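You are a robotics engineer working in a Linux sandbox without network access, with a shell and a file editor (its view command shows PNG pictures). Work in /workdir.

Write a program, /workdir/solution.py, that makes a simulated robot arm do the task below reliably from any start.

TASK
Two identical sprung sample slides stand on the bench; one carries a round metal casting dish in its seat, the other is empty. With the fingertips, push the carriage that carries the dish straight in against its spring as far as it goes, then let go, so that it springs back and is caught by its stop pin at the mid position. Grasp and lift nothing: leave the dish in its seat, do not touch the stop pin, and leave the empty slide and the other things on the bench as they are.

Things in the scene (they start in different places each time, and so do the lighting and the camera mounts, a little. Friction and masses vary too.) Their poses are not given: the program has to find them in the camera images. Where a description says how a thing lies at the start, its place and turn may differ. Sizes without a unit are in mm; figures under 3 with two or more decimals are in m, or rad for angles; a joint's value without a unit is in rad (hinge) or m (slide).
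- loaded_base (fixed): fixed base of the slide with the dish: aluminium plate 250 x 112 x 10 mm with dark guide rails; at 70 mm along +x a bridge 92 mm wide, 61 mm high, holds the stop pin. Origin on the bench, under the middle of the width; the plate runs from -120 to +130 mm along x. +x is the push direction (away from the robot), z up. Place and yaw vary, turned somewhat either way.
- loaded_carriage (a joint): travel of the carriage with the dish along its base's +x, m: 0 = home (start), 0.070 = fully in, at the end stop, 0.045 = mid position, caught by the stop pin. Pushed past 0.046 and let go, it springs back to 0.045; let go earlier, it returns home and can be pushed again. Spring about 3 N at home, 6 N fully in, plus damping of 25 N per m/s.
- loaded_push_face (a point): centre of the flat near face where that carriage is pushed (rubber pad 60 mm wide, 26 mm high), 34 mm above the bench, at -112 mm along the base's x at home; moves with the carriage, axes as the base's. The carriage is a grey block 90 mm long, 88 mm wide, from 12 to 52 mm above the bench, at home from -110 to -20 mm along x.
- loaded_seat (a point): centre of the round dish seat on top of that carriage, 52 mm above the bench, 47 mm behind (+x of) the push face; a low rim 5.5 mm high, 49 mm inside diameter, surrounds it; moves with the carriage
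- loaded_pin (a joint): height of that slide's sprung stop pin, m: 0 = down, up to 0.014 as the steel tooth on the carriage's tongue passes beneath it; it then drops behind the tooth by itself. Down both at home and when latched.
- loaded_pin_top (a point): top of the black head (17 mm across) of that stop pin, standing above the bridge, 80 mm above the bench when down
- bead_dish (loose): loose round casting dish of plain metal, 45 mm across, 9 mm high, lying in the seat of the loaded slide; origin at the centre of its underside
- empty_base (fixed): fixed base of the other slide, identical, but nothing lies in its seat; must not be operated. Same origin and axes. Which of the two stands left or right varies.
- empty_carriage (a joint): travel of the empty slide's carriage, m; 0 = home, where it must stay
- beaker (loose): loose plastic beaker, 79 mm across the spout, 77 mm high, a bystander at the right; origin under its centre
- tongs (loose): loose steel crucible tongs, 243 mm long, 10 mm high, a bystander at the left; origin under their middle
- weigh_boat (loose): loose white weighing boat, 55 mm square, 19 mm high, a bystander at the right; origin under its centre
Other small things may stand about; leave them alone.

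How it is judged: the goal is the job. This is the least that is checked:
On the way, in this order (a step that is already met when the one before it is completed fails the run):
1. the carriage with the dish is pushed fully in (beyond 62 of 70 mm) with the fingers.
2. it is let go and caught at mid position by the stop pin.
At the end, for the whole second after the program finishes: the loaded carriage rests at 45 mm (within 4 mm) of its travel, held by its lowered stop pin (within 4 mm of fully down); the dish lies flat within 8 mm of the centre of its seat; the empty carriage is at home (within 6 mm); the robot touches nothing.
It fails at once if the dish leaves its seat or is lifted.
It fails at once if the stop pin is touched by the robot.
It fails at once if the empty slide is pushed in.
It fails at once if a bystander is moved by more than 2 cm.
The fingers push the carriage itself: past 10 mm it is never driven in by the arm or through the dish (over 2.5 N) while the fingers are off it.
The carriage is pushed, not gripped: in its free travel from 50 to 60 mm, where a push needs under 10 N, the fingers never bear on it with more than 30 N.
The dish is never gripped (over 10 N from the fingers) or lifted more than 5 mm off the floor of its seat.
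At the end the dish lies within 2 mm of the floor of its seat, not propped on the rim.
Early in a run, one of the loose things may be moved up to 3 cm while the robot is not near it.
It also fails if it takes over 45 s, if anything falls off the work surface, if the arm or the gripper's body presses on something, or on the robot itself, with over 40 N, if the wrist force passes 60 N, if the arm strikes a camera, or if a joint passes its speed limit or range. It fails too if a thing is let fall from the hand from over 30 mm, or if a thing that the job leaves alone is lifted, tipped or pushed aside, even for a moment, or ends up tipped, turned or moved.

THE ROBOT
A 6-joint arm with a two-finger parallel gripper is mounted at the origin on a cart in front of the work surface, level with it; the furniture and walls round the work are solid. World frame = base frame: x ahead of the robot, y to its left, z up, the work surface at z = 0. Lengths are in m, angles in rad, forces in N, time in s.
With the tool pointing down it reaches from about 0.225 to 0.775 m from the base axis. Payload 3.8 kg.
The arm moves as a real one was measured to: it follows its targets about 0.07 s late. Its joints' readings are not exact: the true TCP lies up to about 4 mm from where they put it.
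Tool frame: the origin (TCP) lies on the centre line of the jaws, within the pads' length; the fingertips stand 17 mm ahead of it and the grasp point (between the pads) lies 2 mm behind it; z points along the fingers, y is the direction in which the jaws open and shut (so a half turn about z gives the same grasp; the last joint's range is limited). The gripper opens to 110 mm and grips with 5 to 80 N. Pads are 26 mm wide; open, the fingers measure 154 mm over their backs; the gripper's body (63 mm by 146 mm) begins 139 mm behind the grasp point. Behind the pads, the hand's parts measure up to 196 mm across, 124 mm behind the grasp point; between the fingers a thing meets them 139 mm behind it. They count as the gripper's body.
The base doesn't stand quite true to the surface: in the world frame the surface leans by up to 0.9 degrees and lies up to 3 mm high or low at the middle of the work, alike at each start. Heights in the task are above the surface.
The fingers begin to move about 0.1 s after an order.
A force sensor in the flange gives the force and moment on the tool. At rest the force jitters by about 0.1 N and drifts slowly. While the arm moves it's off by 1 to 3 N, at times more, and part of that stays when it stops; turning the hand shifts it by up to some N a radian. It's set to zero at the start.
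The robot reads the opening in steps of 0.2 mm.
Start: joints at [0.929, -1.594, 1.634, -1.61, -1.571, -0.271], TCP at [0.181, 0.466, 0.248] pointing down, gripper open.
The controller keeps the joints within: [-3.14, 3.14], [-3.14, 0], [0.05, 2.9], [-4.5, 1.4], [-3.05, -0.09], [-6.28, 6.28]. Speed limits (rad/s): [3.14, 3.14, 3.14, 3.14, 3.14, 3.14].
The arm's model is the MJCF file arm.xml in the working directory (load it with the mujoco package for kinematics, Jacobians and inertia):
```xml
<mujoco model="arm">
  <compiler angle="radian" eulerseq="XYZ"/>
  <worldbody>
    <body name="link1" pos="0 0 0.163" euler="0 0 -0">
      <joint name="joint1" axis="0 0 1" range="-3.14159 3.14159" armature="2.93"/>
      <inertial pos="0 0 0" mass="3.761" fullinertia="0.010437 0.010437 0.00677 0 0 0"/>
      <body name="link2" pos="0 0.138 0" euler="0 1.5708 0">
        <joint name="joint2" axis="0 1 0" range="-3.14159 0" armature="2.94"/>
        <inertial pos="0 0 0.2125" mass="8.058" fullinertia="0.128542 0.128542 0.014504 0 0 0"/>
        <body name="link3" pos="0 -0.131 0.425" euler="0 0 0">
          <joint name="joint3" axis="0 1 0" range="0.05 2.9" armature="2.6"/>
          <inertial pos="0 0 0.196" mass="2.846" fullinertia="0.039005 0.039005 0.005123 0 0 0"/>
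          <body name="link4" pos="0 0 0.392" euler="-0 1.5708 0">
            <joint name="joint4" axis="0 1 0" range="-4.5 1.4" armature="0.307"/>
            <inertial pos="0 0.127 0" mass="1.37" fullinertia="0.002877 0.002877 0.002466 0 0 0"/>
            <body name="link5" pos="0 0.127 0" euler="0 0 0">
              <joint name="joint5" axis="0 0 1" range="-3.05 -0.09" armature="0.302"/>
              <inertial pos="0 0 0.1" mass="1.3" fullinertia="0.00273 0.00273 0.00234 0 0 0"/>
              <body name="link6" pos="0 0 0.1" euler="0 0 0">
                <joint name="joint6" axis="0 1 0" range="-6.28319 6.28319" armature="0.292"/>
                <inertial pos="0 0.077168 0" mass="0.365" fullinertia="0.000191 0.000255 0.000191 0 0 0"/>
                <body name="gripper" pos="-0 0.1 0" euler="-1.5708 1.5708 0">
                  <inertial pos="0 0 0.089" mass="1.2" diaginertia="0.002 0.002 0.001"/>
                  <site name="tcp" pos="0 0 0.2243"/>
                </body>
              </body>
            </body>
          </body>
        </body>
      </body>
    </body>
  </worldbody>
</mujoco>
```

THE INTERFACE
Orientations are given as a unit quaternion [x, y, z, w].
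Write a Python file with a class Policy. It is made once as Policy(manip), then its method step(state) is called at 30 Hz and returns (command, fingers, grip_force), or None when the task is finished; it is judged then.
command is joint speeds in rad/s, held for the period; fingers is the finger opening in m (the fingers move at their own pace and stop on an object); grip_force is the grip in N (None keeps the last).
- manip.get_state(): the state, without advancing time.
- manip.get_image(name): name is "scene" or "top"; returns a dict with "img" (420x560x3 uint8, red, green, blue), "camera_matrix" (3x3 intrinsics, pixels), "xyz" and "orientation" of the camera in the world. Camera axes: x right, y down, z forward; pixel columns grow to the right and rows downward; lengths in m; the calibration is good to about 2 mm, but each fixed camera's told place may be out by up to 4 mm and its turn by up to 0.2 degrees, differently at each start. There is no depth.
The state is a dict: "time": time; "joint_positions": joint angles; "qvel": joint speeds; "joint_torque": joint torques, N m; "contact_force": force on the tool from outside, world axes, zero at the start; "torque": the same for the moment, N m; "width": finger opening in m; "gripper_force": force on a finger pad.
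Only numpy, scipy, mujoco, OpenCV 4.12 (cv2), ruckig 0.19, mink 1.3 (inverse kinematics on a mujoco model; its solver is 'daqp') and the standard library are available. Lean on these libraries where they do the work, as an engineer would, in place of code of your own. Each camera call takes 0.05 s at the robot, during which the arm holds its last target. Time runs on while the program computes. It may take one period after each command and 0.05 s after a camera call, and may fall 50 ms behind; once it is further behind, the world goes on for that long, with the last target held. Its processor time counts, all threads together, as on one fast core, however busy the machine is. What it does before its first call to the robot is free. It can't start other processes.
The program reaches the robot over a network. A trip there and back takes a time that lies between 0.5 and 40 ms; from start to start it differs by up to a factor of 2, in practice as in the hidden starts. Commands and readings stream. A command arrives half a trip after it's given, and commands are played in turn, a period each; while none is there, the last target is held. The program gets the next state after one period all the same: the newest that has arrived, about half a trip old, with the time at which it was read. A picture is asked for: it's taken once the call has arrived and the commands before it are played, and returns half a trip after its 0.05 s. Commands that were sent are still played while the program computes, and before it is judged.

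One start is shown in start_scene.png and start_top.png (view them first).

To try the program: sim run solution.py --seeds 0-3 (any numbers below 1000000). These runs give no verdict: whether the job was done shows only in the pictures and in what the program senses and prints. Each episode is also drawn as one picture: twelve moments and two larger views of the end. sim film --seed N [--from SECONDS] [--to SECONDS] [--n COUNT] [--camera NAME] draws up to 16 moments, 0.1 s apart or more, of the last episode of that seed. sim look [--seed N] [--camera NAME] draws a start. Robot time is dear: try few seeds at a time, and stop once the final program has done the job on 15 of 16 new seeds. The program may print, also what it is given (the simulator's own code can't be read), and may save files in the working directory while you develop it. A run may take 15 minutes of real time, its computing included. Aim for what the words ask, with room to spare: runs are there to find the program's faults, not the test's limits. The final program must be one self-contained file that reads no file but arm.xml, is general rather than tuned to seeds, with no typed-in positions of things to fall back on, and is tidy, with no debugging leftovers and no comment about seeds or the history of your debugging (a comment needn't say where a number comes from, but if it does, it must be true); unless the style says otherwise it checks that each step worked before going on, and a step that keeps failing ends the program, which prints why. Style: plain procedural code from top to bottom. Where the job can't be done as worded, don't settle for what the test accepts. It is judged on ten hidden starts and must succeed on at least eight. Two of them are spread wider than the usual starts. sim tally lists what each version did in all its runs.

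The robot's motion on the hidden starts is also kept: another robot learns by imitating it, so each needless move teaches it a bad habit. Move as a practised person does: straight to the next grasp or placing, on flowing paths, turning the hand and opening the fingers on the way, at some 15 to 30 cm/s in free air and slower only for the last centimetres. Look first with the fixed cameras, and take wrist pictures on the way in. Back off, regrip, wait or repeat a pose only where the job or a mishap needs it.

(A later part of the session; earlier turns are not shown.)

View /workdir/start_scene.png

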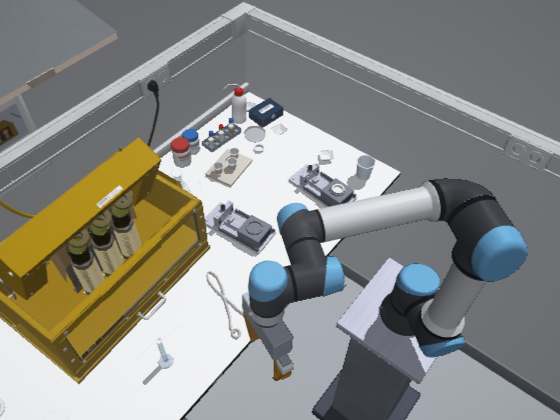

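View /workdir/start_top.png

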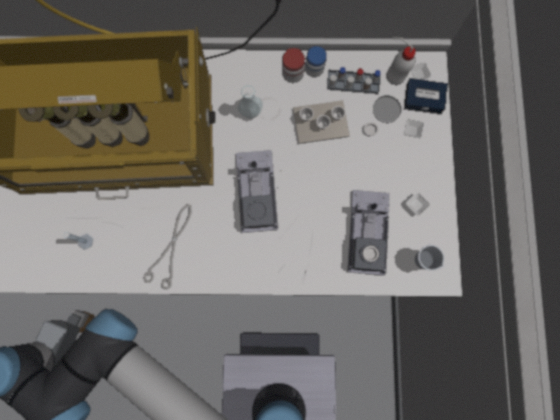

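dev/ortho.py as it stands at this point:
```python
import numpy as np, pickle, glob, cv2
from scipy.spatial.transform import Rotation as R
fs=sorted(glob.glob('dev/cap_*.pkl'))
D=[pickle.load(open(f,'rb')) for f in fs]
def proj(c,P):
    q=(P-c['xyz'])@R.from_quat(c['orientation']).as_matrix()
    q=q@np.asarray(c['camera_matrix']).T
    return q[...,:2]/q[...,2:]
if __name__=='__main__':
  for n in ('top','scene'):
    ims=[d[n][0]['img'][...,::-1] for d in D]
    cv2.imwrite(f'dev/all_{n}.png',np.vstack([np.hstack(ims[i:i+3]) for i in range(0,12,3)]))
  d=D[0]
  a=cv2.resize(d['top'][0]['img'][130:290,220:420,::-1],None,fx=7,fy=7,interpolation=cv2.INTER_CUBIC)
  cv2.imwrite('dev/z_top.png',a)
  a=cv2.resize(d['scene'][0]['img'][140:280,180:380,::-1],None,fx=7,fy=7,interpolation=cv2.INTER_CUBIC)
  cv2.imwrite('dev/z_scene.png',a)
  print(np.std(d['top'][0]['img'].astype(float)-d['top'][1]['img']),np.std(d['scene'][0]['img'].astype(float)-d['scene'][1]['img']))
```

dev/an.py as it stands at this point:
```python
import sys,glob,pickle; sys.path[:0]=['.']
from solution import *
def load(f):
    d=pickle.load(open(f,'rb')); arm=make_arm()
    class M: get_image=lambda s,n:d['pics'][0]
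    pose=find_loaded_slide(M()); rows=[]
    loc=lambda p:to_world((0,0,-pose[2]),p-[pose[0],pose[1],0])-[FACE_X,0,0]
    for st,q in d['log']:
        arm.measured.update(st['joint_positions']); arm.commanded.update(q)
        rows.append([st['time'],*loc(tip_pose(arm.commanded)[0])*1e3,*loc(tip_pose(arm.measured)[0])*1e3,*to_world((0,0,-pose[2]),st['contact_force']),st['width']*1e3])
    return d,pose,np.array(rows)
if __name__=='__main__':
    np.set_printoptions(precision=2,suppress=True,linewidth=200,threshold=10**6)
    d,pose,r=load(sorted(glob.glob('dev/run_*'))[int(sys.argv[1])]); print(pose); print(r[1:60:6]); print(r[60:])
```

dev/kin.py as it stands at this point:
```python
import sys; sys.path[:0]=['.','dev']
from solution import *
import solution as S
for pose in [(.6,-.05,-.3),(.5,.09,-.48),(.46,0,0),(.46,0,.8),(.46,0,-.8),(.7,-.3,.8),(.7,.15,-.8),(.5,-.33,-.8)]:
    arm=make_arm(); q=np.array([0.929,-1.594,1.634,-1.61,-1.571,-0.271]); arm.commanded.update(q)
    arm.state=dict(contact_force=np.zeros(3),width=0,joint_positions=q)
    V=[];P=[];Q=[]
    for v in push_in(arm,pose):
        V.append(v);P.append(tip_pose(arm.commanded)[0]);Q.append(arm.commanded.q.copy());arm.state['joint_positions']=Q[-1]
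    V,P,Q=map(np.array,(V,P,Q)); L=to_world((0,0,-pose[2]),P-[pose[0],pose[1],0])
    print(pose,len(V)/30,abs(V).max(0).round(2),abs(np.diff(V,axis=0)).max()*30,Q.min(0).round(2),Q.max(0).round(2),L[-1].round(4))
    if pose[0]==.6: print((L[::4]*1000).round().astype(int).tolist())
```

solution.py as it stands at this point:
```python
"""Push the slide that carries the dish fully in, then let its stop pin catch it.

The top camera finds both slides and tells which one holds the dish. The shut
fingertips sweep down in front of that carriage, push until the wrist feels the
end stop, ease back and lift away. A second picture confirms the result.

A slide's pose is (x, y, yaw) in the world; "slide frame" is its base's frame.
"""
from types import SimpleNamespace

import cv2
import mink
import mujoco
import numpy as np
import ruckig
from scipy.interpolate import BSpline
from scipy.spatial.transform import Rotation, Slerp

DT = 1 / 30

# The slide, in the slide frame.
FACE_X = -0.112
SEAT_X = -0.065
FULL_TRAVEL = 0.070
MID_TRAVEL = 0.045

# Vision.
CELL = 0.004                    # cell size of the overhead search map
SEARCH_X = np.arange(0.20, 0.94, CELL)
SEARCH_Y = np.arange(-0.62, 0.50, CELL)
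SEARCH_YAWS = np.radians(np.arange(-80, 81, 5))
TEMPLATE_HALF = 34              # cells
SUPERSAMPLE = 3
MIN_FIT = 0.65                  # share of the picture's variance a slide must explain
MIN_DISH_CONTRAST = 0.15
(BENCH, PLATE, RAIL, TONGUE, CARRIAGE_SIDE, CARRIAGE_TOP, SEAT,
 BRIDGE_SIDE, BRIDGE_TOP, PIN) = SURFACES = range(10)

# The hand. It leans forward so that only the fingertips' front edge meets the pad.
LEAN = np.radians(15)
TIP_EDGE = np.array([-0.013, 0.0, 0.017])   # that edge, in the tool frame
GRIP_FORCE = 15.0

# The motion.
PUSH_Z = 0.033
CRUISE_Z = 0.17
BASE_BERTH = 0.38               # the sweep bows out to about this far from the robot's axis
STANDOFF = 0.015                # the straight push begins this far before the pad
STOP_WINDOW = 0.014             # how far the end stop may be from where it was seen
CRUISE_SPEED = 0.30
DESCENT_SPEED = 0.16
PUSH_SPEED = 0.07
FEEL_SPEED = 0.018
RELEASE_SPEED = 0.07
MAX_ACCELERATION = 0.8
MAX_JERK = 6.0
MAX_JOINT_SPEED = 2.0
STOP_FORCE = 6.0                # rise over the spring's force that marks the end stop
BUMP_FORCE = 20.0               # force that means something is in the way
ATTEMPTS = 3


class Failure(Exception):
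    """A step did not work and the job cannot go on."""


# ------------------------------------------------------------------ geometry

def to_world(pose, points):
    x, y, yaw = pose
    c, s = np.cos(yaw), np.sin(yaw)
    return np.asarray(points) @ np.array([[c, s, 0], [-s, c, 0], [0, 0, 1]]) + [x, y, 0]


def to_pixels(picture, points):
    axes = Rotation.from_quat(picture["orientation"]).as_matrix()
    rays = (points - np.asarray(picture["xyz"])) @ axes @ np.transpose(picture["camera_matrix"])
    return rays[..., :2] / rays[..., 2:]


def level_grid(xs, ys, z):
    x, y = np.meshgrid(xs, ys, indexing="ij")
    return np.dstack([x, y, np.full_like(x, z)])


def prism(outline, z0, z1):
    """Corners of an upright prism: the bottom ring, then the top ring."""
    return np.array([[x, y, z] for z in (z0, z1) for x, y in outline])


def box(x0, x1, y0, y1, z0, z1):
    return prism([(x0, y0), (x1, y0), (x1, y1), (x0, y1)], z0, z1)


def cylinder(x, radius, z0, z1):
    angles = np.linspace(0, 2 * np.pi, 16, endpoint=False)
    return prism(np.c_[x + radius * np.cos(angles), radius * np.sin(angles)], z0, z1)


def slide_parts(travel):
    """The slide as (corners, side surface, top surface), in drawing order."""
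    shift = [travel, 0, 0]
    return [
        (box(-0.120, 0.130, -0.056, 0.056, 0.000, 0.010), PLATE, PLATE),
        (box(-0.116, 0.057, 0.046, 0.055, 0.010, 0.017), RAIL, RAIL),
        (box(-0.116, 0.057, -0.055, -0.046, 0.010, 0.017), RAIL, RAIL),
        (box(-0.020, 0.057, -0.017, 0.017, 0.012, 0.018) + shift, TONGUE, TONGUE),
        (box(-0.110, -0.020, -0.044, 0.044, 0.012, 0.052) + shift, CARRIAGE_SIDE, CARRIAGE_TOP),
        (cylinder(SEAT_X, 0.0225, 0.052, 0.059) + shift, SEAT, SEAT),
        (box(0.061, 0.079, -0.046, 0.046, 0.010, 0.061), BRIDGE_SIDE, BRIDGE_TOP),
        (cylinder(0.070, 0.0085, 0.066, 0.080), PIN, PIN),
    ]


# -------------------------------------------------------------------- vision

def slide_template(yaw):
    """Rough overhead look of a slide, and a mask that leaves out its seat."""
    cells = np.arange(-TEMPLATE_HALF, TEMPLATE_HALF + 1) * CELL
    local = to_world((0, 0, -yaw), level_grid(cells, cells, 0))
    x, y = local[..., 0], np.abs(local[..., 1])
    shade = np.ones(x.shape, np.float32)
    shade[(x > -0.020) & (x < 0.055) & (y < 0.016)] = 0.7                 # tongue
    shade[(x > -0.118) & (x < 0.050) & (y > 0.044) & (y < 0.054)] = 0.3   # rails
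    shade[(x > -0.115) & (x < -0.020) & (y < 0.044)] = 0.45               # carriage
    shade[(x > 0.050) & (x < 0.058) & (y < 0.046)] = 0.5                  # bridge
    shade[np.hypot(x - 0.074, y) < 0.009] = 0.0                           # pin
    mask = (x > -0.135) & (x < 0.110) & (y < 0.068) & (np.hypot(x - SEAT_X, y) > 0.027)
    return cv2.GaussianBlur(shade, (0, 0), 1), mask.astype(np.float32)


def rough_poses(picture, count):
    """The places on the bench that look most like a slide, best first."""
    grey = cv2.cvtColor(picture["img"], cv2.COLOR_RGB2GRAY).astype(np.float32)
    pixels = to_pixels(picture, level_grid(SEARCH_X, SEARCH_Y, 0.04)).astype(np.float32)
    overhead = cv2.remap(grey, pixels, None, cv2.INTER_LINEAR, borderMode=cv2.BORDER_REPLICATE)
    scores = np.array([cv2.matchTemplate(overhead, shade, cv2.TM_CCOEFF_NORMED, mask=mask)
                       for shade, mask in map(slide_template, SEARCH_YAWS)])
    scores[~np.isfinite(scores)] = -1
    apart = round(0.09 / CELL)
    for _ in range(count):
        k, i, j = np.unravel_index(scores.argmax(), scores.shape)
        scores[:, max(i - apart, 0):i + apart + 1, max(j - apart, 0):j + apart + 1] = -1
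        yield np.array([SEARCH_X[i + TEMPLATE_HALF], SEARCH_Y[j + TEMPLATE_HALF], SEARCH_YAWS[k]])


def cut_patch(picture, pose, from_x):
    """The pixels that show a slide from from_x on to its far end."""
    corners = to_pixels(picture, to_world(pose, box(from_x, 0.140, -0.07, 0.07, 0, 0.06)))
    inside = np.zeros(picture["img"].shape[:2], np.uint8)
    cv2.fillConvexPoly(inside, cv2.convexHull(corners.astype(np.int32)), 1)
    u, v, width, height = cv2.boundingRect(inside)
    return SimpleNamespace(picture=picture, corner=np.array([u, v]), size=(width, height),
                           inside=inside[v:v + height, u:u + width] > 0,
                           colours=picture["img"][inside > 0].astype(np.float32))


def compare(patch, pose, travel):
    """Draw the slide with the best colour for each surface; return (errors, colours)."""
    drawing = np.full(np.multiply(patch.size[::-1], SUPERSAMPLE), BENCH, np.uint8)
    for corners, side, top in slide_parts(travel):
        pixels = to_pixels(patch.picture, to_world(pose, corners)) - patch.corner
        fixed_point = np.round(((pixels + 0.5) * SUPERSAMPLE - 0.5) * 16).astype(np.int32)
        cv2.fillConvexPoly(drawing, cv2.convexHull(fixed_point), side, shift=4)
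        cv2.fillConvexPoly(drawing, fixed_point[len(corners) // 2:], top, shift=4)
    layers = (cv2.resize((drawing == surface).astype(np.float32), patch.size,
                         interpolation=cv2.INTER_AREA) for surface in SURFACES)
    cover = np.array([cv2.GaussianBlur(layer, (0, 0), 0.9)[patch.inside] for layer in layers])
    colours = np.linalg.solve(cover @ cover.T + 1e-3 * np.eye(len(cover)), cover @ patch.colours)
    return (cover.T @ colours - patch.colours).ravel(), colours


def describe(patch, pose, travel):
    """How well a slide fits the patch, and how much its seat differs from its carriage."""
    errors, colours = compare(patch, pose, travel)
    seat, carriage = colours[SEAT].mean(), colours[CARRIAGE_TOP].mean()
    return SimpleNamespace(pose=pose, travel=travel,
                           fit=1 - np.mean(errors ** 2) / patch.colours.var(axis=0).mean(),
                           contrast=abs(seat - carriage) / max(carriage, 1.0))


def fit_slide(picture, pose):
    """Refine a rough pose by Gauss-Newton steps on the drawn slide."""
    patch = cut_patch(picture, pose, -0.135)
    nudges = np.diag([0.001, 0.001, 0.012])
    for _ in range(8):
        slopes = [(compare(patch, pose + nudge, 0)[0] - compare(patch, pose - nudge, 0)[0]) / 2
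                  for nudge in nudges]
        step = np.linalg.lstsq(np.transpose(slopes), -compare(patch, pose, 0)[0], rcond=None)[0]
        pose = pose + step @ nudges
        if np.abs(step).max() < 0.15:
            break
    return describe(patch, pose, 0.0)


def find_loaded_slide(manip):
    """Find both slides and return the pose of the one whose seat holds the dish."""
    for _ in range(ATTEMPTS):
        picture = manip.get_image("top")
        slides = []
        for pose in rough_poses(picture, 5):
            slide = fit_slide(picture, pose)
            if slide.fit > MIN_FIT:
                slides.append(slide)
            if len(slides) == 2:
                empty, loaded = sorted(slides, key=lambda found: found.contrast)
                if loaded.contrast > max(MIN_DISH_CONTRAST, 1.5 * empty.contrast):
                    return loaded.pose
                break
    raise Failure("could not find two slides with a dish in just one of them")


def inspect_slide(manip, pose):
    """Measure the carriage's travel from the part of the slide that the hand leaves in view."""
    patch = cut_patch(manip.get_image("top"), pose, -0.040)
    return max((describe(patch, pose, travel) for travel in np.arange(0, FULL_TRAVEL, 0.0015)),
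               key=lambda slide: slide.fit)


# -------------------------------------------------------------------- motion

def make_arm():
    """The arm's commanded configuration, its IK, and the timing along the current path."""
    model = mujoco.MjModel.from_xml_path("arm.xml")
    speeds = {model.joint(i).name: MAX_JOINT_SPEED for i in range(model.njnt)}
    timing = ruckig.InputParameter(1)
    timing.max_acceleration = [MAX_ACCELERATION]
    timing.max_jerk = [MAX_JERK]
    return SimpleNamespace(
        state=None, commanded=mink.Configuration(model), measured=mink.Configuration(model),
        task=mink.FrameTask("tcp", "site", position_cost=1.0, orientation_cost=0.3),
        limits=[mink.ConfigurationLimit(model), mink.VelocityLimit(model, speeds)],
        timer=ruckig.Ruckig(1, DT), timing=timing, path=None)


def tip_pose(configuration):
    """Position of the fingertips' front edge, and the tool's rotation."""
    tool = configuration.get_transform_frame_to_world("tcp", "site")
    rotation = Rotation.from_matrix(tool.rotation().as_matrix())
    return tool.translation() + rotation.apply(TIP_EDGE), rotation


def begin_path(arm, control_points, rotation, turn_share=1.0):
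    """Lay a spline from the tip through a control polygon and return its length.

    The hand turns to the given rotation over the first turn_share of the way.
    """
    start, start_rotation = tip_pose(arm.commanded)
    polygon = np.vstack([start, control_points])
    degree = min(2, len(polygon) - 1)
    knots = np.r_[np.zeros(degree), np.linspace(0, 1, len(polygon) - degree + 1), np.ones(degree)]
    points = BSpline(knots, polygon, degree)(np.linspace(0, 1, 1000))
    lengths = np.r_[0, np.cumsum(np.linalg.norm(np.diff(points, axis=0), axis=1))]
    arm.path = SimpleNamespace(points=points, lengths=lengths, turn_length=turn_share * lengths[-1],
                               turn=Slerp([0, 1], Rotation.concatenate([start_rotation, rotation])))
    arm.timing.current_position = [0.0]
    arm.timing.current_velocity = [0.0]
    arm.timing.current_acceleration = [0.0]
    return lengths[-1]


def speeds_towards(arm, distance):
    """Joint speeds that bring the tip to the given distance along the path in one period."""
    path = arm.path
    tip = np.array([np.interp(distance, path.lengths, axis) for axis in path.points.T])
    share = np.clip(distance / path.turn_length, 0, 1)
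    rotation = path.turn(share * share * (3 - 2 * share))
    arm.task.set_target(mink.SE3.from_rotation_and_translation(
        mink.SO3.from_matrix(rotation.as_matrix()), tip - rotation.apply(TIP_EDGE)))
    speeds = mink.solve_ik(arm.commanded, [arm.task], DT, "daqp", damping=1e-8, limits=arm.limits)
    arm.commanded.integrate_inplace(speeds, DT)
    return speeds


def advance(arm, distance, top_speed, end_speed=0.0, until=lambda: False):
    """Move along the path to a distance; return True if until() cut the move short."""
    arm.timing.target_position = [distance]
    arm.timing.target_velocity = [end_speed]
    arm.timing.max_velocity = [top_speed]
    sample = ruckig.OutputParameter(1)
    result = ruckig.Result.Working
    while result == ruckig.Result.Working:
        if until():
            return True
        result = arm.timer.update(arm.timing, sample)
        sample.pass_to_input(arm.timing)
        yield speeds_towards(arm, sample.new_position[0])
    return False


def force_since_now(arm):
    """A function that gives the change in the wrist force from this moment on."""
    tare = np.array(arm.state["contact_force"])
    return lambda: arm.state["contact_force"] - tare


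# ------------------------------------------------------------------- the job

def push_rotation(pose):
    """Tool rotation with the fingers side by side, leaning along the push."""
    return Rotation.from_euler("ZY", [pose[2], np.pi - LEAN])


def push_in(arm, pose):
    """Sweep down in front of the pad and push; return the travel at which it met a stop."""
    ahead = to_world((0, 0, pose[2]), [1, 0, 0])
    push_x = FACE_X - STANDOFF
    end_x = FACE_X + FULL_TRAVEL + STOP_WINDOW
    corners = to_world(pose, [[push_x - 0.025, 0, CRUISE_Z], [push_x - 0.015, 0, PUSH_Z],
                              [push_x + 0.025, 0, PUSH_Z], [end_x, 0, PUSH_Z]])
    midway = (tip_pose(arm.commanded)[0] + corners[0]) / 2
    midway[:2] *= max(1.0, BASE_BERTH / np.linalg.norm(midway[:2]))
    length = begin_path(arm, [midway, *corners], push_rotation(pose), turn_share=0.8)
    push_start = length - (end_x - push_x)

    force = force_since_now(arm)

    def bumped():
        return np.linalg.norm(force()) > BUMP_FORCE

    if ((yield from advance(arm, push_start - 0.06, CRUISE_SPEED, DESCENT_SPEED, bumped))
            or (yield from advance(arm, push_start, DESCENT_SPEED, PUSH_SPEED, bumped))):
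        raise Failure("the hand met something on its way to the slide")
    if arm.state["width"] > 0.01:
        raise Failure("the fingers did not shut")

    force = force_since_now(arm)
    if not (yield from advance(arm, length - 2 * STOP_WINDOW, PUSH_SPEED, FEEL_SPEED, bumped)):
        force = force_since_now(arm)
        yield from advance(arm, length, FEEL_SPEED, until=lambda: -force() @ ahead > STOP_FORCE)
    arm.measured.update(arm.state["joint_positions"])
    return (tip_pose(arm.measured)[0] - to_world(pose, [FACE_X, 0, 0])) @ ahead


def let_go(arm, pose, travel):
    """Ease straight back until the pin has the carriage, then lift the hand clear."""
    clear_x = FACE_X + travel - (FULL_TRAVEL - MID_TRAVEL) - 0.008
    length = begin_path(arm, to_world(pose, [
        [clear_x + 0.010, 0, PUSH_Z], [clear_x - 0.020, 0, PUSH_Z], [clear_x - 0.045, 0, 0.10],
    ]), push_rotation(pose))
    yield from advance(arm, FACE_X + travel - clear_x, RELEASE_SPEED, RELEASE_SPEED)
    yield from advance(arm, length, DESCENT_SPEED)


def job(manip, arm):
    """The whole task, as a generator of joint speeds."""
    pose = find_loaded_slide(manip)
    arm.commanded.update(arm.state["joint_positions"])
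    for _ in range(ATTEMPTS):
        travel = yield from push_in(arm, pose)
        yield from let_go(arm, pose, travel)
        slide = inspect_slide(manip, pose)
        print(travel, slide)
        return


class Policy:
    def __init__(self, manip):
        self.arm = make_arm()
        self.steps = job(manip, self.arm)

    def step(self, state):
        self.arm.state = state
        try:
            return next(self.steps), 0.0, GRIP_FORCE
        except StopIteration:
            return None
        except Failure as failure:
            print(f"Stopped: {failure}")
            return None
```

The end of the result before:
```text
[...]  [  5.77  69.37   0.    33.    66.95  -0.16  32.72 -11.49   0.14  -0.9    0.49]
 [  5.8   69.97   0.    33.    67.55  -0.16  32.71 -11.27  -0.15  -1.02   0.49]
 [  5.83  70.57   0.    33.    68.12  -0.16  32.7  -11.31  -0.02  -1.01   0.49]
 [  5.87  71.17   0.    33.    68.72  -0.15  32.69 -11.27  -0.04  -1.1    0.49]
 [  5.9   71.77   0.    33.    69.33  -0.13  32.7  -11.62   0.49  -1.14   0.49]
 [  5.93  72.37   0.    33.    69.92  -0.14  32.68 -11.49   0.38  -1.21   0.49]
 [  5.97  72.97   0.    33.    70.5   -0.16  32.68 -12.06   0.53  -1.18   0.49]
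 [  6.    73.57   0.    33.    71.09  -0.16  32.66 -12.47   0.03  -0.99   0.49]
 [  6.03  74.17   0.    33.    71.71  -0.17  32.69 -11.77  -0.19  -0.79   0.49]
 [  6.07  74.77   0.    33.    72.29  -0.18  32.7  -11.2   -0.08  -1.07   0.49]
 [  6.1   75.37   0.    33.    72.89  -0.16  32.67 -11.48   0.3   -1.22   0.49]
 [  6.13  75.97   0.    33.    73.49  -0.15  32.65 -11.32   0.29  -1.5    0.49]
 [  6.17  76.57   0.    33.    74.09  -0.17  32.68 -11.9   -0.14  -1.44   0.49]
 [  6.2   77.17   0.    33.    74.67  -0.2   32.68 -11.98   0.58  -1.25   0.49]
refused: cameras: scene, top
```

```bash
cd /workdir; cat > dev/chk.py <<'E'
import sys; sys.path[:0]=['.','dev']
from solution import *
from ortho import D
for d in D:
    p=d['top'][0]; print([ (round(float(s.fit),2),round(float(s.contrast),2)) for s in (fit_slide(p,q) for q in rough_poses(p,6))])
d=D[0]
a=cv2.resize(d['top'][0]['img'][20:220,100:260,::-1],None,fx=5,fy=5,interpolation=cv2.INTER_CUBIC)
b=cv2.resize(d['scene'][0]['img'][120:320,80:240,::-1],None,fx=5,fy=5,interpolation=cv2.INTER_CUBIC)
cv2.imwrite('dev/cab.png',np.hstack([a,b]))
E
python3 dev/chk.py
```

View /workdir/dev/cab.png

View /workdir/pics/part_0_1.png

```text
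[(0.95, 0.89), (0.98, 0.03), (0.66, 1.03), (0.65, 0.15), (0.81, 0.04), (0.52, 0.06)]
[(0.97, 0.05), (0.94, 0.88), (0.57, 0.3), (0.44, 0.27), (0.55, 0.06), (0.73, 0.07)]
[(0.92, 0.04), (0.84, 0.72), (0.69, 0.17), (0.64, 0.22), (0.44, 0.06), (0.5, 0.18)]
[(0.96, 0.05), (0.96, 0.66), (0.64, 0.66), (0.6, 0.17), (0.59, 0.12), (0.47, 0.26)]
[(0.92, 0.36), (0.93, 0.04), (0.63, 0.12), (0.53, 0.17), (0.52, 0.03), (0.51, 0.02)]
[(0.94, 0.03), (0.93, 0.46), (0.65, 0.47), (0.56, 0.01), (0.53, 0.22), (0.3, 0.22)]
[(0.96, 0.04), (0.96, 0.73), (0.52, 0.79), (0.65, 0.23), (0.5, 0.24), (0.58, 0.04)]
[(0.95, 0.54), (0.95, 0.04), (0.79, 0.07), (0.64, 0.21), (0.45, 0.14), (0.56, 0.0)]
[(0.96, 0.64), (0.95, 0.05), (0.67, 0.67), (0.71, 0.11), (0.63, 0.08), (0.54, 0.05)]
[(0.94, 0.35), (0.95, 0.03), (0.64, 0.17), (0.45, 0.12), (0.51, 0.02), (0.54, 0.02)]
[(0.87, 0.09), (0.88, 0.42), (0.65, 0.18), (0.58, 0.22), (0.49, 0.03), (0.51, 0.02)]
[(0.83, 0.1), (0.79, 0.89), (0.66, 0.09), (0.6, 0.92), (0.65, 0.17), (0.53, 0.14)]
```

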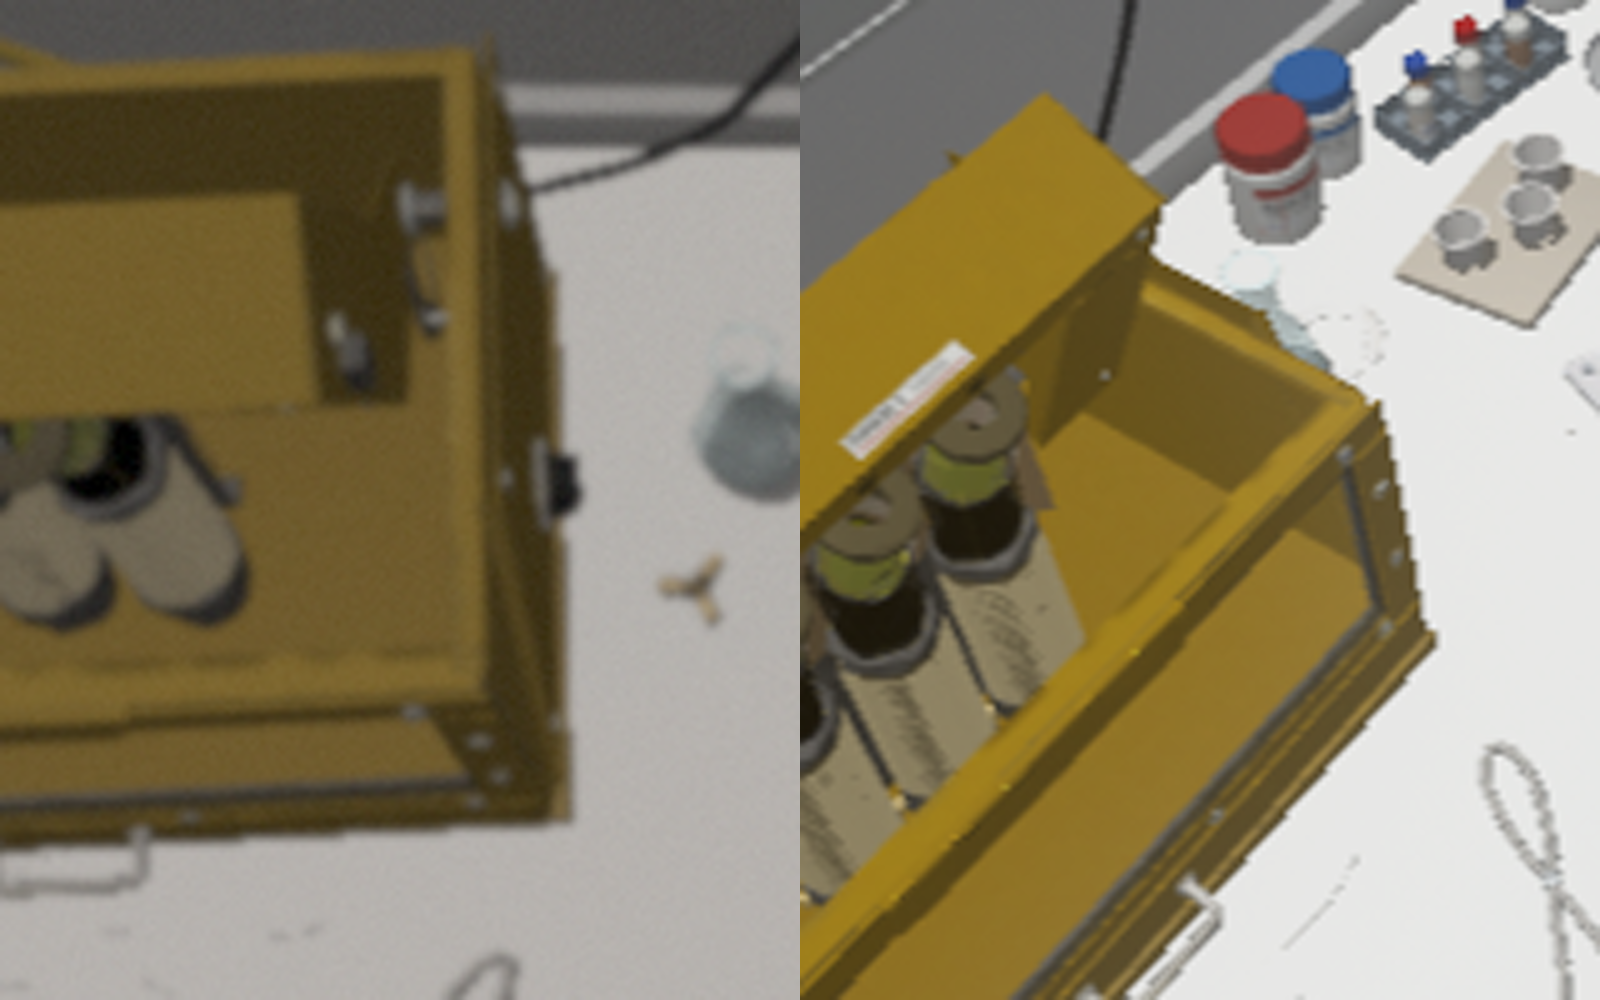

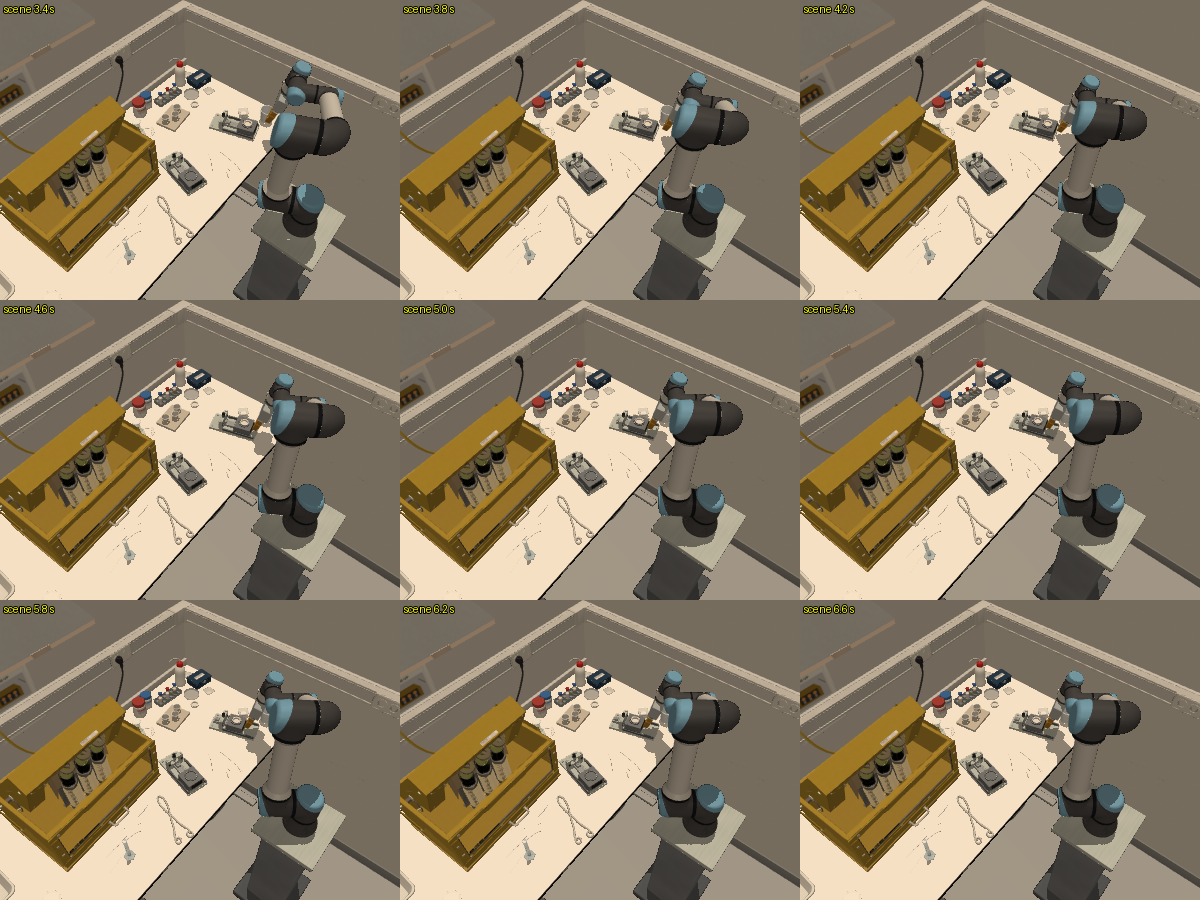

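```bash
cd /workdir; cat > dev/chk.py <<'E'
import sys; sys.path[:0]=['.','dev']
from solution import *
from ortho import D
from scipy.optimize import least_squares
d=D[0]
for a,b in [((570,820),(1435,645)),((485,700),(1372,402)),((470,50),(1150,260))]:
    u=np.array(a)/5+[100,20]; v=(np.array(b)-[800,0])/5+[80,120]
    r=least_squares(lambda P:np.r_[to_pixels(d['top'][0],P)-u,to_pixels(d['scene'][0],P)-v],[.6,.2,0]); print(r.x.round(3),r.cost)
for d in D:
    p=d['top'][0]; o=[]
    for q in rough_poses(p,6):
        s=fit_slide(p,q); c=compare(cut_patch(p,s.pose,-.135),s.pose,0)[1].mean(1)
        o.append(f"{s.fit:.2f}/{c[PIN]/c[PLATE]:.2f}/{c[RAIL]/c[PLATE]:.2f}")
    print(*o,sep='  ')
E
python3 dev/chk.py
```

```text
[ 0.651  0.203 -0.007] 2.7547366187660836
[0.65  0.213 0.262] 0.7717484422447365
[0.958 0.21  0.248] 684.2912380836627
0.95/0.27/0.37  0.98/0.28/0.45  0.66/1.07/0.98  0.65/0.99/0.98  0.81/1.01/0.94  0.52/1.03/0.84
0.97/0.25/0.55  0.94/0.25/0.40  0.57/1.06/0.79  0.44/1.02/0.98  0.55/1.09/0.68  0.73/0.98/0.87
0.92/0.29/0.35  0.84/0.29/0.32  0.69/1.07/0.83  0.64/1.02/1.00  0.44/1.11/0.66  0.50/1.07/0.87
0.96/0.35/0.45  0.96/0.31/0.43  0.64/1.09/0.90  0.60/1.06/0.95  0.59/1.02/0.93  0.47/1.03/0.98
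0.92/0.41/0.52  0.93/0.40/0.51  0.63/0.99/0.98  0.53/1.01/1.00  0.52/1.11/0.92  0.51/1.01/0.85
0.94/0.33/0.43  0.93/0.30/0.39  0.65/1.03/0.95  0.56/1.04/0.86  0.53/1.12/1.03  0.30/0.99/1.01
0.96/0.29/0.42  0.96/0.27/0.42  0.52/1.14/1.03  0.65/0.99/0.97  0.50/0.87/1.00  0.58/1.05/0.89
0.95/0.28/0.45  0.95/0.28/0.45  0.79/1.01/0.94  0.64/1.00/1.00  0.45/0.90/1.01  0.56/1.07/0.92
0.96/0.35/0.50  0.95/0.32/0.42  0.67/1.06/0.92  0.71/1.07/0.81  0.63/0.98/0.98  0.54/1.09/0.93
0.94/0.33/0.43  0.95/0.31/0.42  0.64/0.99/0.99  0.45/1.02/1.01  0.51/1.02/0.84  0.54/0.64/0.91
0.87/0.30/0.42  0.88/0.29/0.41  0.65/0.99/0.97  0.58/1.03/1.04  0.49/0.74/1.01  0.51/1.02/0.86
0.83/0.34/0.43  0.79/0.27/0.39  0.66/1.05/0.81  0.60/1.13/0.83  0.65/0.99/0.98  0.53/1.10/0.69
```

```bash
cd /workdir; python3 - <<'E'
s=open('solution.py').read()
def rep(a,b):
    global s
    assert s.count(a)==1,a
    s=s.replace(a,b)
rep("end stop, ease back and lift away. A second","end stop, and spring clear. A second".replace("spring clear","draw briskly away"))
rep("from types import","from collections import deque\nfrom types import")
rep("MID_TRAVEL = 0.045\n","MID_TRAVEL = 0.045\nMID_TOLERANCE = 0.004\n")
rep("MIN_DISH_CONTRAST = 0.15\n","MAX_DARK_SHADE = 0.7            # brightness of the pin and the rails, over the plate's\nMIN_DISH_CONTRAST = 0.15\n")
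a=s.index("STOP_WINDOW = ");b=s.index("ATTEMPTS = 3")
s=s[:a]+'''STOP_WINDOW = 0.015             # how far the end stop may be from where it was seen
REST_Z = 0.12
CRUISE_SPEED = 0.30
DESCENT_SPEED = 0.16
PUSH_SPEED = 0.07
FEEL_SPEED = 0.02
RELEASE_SPEED = 0.28            # faster than the damped spring can follow
GENTLE = (0.8, 6.0)             # acceleration and jerk along a path
BRISK = (3.0, 40.0)
MAX_JOINT_SPEED = 2.0

# Forces count as changes over a short time, because the sensor drifts as the arm moves.
FORCE_MEMORY = 15               # periods
STOP_FORCE = 6.0                # marks the end stop
BUMP_FORCE = 16.0               # means that something is in the way

'''+s[b:]
rep('''    """How well a slide fits the patch, and how much its seat differs from its carriage."""
    errors, colours = compare(patch, pose, travel)
    seat, carriage = colours[SEAT].mean(), colours[CARRIAGE_TOP].mean()
    return SimpleNamespace(pose=pose, travel=travel,
                           fit=1 - np.mean(errors ** 2) / patch.colours.var(axis=0).mean(),
                           contrast=abs(seat - carriage) / max(carriage, 1.0))
''','''    """Whether the patch shows such a slide, and how much its seat differs from its carriage."""
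    errors, colours = compare(patch, pose, travel)
    shade = colours.mean(axis=1)
    fit = 1 - np.mean(errors ** 2) / patch.colours.var(axis=0).mean()
    return SimpleNamespace(
        pose=pose, travel=travel, fit=fit,
        seen=fit > MIN_FIT and max(shade[PIN], shade[RAIL]) < MAX_DARK_SHADE * shade[PLATE],
        contrast=abs(shade[SEAT] - shade[CARRIAGE_TOP]) / max(shade[CARRIAGE_TOP], 1.0))
''')
rep("round(0.09 / CELL)","round(0.08 / CELL)")
rep("rough_poses(picture, 5)","rough_poses(picture, 8)")
rep("if slide.fit > MIN_FIT:","if slide.seen:")
rep("return the pose of the one","return the one")
rep("return loaded.pose","return loaded")
rep('''    timing = ruckig.InputParameter(1)
    timing.max_acceleration = [MAX_ACCELERATION]
    timing.max_jerk = [MAX_JERK]
''','')
rep('''        state=None, commanded=mink.Configuration(model), measured=mink.Configuration(model),
''','''        state=None, forces=deque(maxlen=FORCE_MEMORY), commanded=mink.Configuration(model),
''')
rep("timing=timing","timing=ruckig.InputParameter(1)")
rep('''"""The arm's commanded configuration, its IK, and the timing along the current path."""''','''"""The arm's readings, its commanded configuration, its IK and its progress along a path."""''')
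rep('''def tip_pose(configuration):
    """Position of the fingertips' front edge, and the tool's rotation."""
    tool = configuration.''','''def tip_pose(arm):
    """Commanded position of the fingertips' front edge, and the tool's rotation."""
    tool = arm.commanded.''')
rep("start_rotation = tip_pose(arm.commanded)","start_rotation = tip_pose(arm)")
a=s.index("def advance(")
s=s[:a]+'''def advance(arm, distance, top_speed, end_speed=0.0, manner=GENTLE, until=None):
    """Move along the path to a distance; return True if until(arm) cut the move short."""
    arm.timing.target_position = [distance]
    arm.timing.target_velocity = [end_speed]
    arm.timing.max_velocity = [top_speed]
    arm.timing.max_acceleration = [manner[0]]
    arm.timing.max_jerk = [manner[1]]
    sample = ruckig.OutputParameter(1)
    result = ruckig.Result.Working
    while result == ruckig.Result.Working:
        if until and until(arm):
            return True
        result = arm.timer.update(arm.timing, sample)
        sample.pass_to_input(arm.timing)
        yield speeds_towards(arm, sample.new_position[0])
    return False


def force_change(arm):
    return arm.forces[-1] - arm.forces[0]


def bumped(arm):
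    return np.linalg.norm(force_change(arm)) > BUMP_FORCE


def advance_or_give_up(arm, distance, top_speed, end_speed, step):
    """Move along the path; on meeting an obstacle, back off along it and fail."""
    if (yield from advance(arm, distance, top_speed, end_speed, until=bumped)):
        arm.timing.current_velocity = [0.0]
        arm.timing.current_acceleration = [0.0]
        back = max(arm.timing.current_position[0] - 0.10, 0.0)
        yield from advance(arm, back, DESCENT_SPEED, manner=BRISK)
        raise Failure(f"the hand met an obstacle while {step}")


# ------------------------------------------------------------------- the job

def push_rotation(pose):
    """Tool rotation with the fingers side by side, leaning along the push."""
    return Rotation.from_euler("ZY", [pose[2], np.pi - LEAN])


def push_in(arm, pose):
    """Sweep down in front of the pad and push; return whether the end stop was felt."""
    start = tip_pose(arm)[0]
    push_x = FACE_X - STANDOFF
    stop_x = FACE_X + FULL_TRAVEL
    end_x = stop_x + STOP_WINDOW + 0.005
    corners = to_world(pose, [[push_x - 0.025, 0, min(CRUISE_Z, start[2])],
                              [push_x - 0.015, 0, PUSH_Z],
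                              [push_x + 0.025, 0, PUSH_Z],
                              [end_x, 0, PUSH_Z]])
    midway = (start + corners[0]) / 2
    if np.linalg.norm(corners[0] - start) > 0.2:
        midway[:2] *= max(1.0, BASE_BERTH / np.linalg.norm(midway[:2]))
    length = begin_path(arm, [midway, *corners], push_rotation(pose), turn_share=0.8)
    push_start = length - (end_x - push_x)
    feel_start = length - (end_x - stop_x) - STOP_WINDOW

    yield from advance_or_give_up(arm, push_start - 0.06, CRUISE_SPEED, DESCENT_SPEED, "reaching")
    yield from advance_or_give_up(arm, push_start, DESCENT_SPEED, PUSH_SPEED, "descending")
    if arm.state["width"] > 0.01:
        raise Failure("the fingers did not shut")
    yield from advance_or_give_up(arm, feel_start, PUSH_SPEED, FEEL_SPEED, "pushing")

    backwards = to_world((0, 0, pose[2]), [-1, 0, 0])
    return (yield from advance(arm, length, FEEL_SPEED,
                               until=lambda arm: force_change(arm) @ backwards > STOP_FORCE))


def let_go(arm, pose):
    """Draw straight back out of the returning carriage's way, then lift the hand clear."""
    straight = FULL_TRAVEL - MID_TRAVEL + 0.005
    offsets = [[0.010 - straight, 0, 0], [-0.020 - straight, 0, 0],
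               [-0.045 - straight, 0, REST_Z - PUSH_Z]]
    corners = tip_pose(arm)[0] + to_world((0, 0, pose[2]), offsets)
    length = begin_path(arm, corners, push_rotation(pose))
    yield from advance(arm, straight, RELEASE_SPEED, RELEASE_SPEED, manner=BRISK)
    yield from advance(arm, length, RELEASE_SPEED)


def job(manip, arm):
    """The whole task, as a generator of joint speeds."""
    before = find_loaded_slide(manip)
    arm.commanded.update(arm.state["joint_positions"])
    for _ in range(ATTEMPTS):
        felt_stop = yield from push_in(arm, before.pose)
        yield from let_go(arm, before.pose)
        after = inspect_slide(manip, before.pose)
        if not after.seen:
            raise Failure("the slide cannot be made out after the push, so the result is unknown")
        if after.contrast < 0.5 * before.contrast:
            raise Failure("the dish is no longer seen in its seat")
        report = (f"end stop {'felt' if felt_stop else 'not felt'}, "
                  f"carriage at {1000 * after.travel:.0f} mm, dish in its seat")
        if felt_stop and abs(after.travel - MID_TRAVEL) < MID_TOLERANCE:
            print(f"Done: {report}")
            return
        print(f"Push failed: {report}")
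    raise Failure(f"the push failed {ATTEMPTS} times")


class Policy:
    def __init__(self, manip):
        self.arm = make_arm()
        self.steps = job(manip, self.arm)

    def step(self, state):
        self.arm.state = state
        self.arm.forces.append(np.array(state["contact_force"]))
        try:
            return next(self.steps), 0.0, GRIP_FORCE
        except StopIteration:
            return None
        except Failure as failure:
            print(f"Stopped: {failure}")
            return None
'''
open('solution.py','w').write(s)
s=open('dev/an.py').read()
s=s.replace("find_loaded_slide(M())","find_loaded_slide(M()).pose").replace("arm=make_arm()","arm=make_arm(); a2=make_arm()").replace("arm.measured.update","a2.commanded.update").replace("tip_pose(arm.commanded)","tip_pose(arm)").replace("tip_pose(arm.measured)","tip_pose(a2)")
open('dev/an.py','w').write(s)
E
cat > dev/kin.py <<'E'
import sys; sys.path[:0]=['.','dev']
from solution import *
# kinematic dry run, incl. a second attempt: look for reversals and joint extremes
rng=np.random.default_rng(0); worst=[]
for k in range(60):
    pose=(rng.uniform(.46,.72),rng.uniform(-.35,.16),rng.uniform(-.9,.9))
    arm=make_arm(); q=np.array([0.929,-1.594,1.634,-1.61,-1.571,-0.271]); arm.commanded.update(q)
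    arm.state=dict(width=0); arm.forces.append(np.zeros(3)); row=[]
    for g in (push_in,let_go,push_in,let_go):
        V=[];S=[];Q=[];E=[]
        for v in g(arm,pose):
            V.append(v);S.append(arm.timing.current_velocity[0]);Q.append(arm.commanded.q.copy())
            E.append(np.linalg.norm(tip_pose(arm)[0]-[np.interp(arm.timing.current_position[0],arm.path.lengths,a) for a in arm.path.points.T]))
        row+=[[len(V)/30,np.abs(V).max(),min(S),np.array(Q)[:,2].max(),np.array(Q)[:,2].min(),max(E)*1e3]]
    worst.append(row)
w=np.array(worst); np.set_printoptions(precision=3,suppress=True); print('t, qd, sdot_min, q3max, q3min, err mm'); print(w.max(0)); print(w.min(0))
E
python3 dev/kin.py; cat solution.py dev/tail.py > dev/t.py; sim run dev/t.py --seeds 8,11,5 ; python3 dev/an.py -2 | tail -42
```

```text
t, qd, sdot_min, q3max, q3min, err mm
[[6.967 1.483 0.    2.623 1.634 0.195]
 [0.833 1.297 0.    2.511 2.39  0.26 ]
 [4.467 0.894 0.    2.625 2.39  0.236]
 [0.833 1.297 0.    2.511 2.39  0.26 ]]
[[5.033 0.681 0.    1.717 1.404 0.081]
 [0.833 0.578 0.    1.45  1.362 0.08 ]
 [3.933 0.443 0.    1.513 1.362 0.052]
 [0.833 0.578 0.    1.45  1.362 0.08 ]]
seed 8: ran (7.27 s, 0.28 s of it while the program computed)
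  peaks (forces smoothed over 0.04 s; joint_speed as a share of its limit): {'wrist_N': 20.3, 'joint_speed': 0.33}
  printed:
    Done: end stop felt, carriage at 44 mm, dish in its seat
seed 11: ran (6.96 s, 0.17 s of it while the program computed)
  peaks (forces smoothed over 0.04 s; joint_speed as a share of its limit): {'wrist_N': 18.67, 'joint_speed': 0.31}
  printed:
    Done: end stop felt, carriage at 44 mm, dish in its seat
seed 5: ran (7.99 s, 0.24 s of it while the program computed)
  peaks (forces smoothed over 0.04 s; joint_speed as a share of its limit): {'wrist_N': 16.82, 'joint_speed': 0.28}
  printed:
    Done: end stop felt, carriage at 42 mm, dish in its seat
seed 5 drawn, picture: /workdir/pics/film_17_5.png
seed 8 drawn, picture: /workdir/pics/film_17_8.png
seed 11 drawn, picture: /workdir/pics/film_17_11.png
3 run
 [  4.19  69.73  -0.    33.    67.16   0.28  32.63  -9.97   3.28   0.38   0.49]
 [  4.22  70.4   -0.    33.    67.82   0.31  32.64 -10.12   3.66   0.95   0.49]
 [  4.26  71.07  -0.    33.    68.48   0.31  32.62 -10.18   3.79   0.5    0.49]
 [  4.29  71.73  -0.    33.    69.15   0.28  32.62 -10.17   3.69   0.11   0.49]
 [  4.33  72.4   -0.    33.    69.79   0.3   32.6   -9.89   3.25   0.14   0.49]
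 [  4.36  73.07  -0.    33.    70.49   0.29  32.62  -9.44   3.75   0.11   0.49]
 [  4.39  73.73  -0.    33.    71.14   0.33  32.63  -9.89   3.85   0.43   0.49]
 [  4.42  74.4   -0.    33.    71.8    0.31  32.62  -9.71   3.71   0.43   0.49]
 [  4.46  75.07  -0.    33.    72.45   0.31  32.61 -10.21   3.76   0.73   0.49]
 [  4.49  75.73  -0.    33.    73.13   0.32  32.62  -9.88   3.89   0.41   0.49]
 [  4.53  76.4   -0.    33.    73.79   0.34  32.62 -10.23   4.38   0.56   0.49]
 [  4.56  77.07  -0.    33.    74.43   0.33  32.58 -10.05   3.81   0.24   0.49]
 [  4.59  77.73  -0.    33.    75.08   0.33  32.58  -9.96   3.77   0.64   0.49]
 [  4.62  78.4   -0.    33.    75.79   0.33  32.61 -10.65   3.74   0.83   0.49]
 [  4.66  79.07  -0.    33.    76.42   0.35  32.6  -10.07   3.95   0.71   0.49]
 [  4.69  79.73  -0.    33.    77.05   0.36  32.57 -13.72   3.96   1.56   0.49]
 [  4.72  79.48  -0.    33.    77.4    0.42  32.4  -17.85   3.89   4.18   0.49]
 [  4.76  77.76  -0.    33.    77.71   0.47  32.24 -22.16   3.7    7.58   0.49]
 [  4.79  73.18  -0.02  32.99  77.71   0.51  32.18 -21.35   3.67   8.49   0.49]
 [  4.83  65.7   -0.06  32.97  76.98   0.44  32.23 -11.38   4.4    3.18   0.49]
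 [  4.86  56.66  -0.09  32.95  75.02   0.32  32.62  -1.77   3.09   0.17   0.49]
 [  4.89  47.33  -0.1   32.95  70.4    0.09  32.83  -0.48   1.66  -0.63   0.49]
 [  4.92  38.85  -0.09  35.92  63.3   -0.09  32.87  -1.17   1.43  -0.55   0.49]
 [  4.96  33.1   -0.1   43.34  54.72  -0.19  32.97  -2.14   1.01  -2.44   0.49]
 [  4.99  28.63  -0.1   51.57  45.7   -0.41  34.13  -4.68   0.9   -4.84   0.49]
 [  5.03  24.77  -0.1   60.08  37.88  -0.6   38.03  -6.04   0.61  -4.75   0.49]
 [  5.06  21.33  -0.1   68.64  32.01  -0.57  44.56  -5.92   0.09  -2.09   0.49]
 [  5.09  18.25  -0.09  76.98  27.59  -0.37  52.67  -6.09   0.67  -1.29   0.49]
 [  5.12  15.52  -0.08  84.86  23.94  -0.19  61.27  -5.51   1.77   0.02   0.49]
 [  5.16  13.16  -0.06  92.05  20.73  -0.07  69.93  -4.24   1.78  -0.28   0.49]
 [  5.19  11.14  -0.05  98.42  17.83   0.05  78.28  -4.41   2.11   0.09   0.49]
 [  5.22   9.44  -0.04 103.96  15.3    0.12  86.12  -4.31   2.39  -0.25   0.49]
 [  5.26   8.03  -0.03 108.66  13.05   0.17  93.21  -3.91   0.98   1.09   0.49]
 [  5.29   6.89  -0.02 112.51  11.12   0.21  99.5   -3.88   1.09   0.51   0.49]
 [  5.33   6.02  -0.01 115.52   9.48   0.22 104.91  -4.66   1.03   0.18   0.49]
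 [  5.36   5.4   -0.01 117.68   8.14   0.23 109.49  -3.88   1.37   0.44   0.49]
 [  5.39   5.01  -0.   119.01   7.05   0.22 113.19  -4.41   1.85   0.91   0.49]
 [  5.42   4.82  -0.   119.7    6.21   0.22 116.03  -3.83   1.19   0.84   0.49]
 [  5.46   4.74  -0.   119.96   5.62   0.21 118.03  -3.93   0.91  -0.07   0.49]
 [  5.49   4.73  -0.   120.     5.24   0.19 119.28  -3.71   1.3   -0.14   0.49]
 [  5.53   4.73  -0.   120.     5.01   0.16 119.91  -3.57   1.39  -0.4    0.49]
 [  5.56   4.73  -0.   120.     4.88   0.11 120.13  -3.61   1.27  -0.52   0.49]]
```

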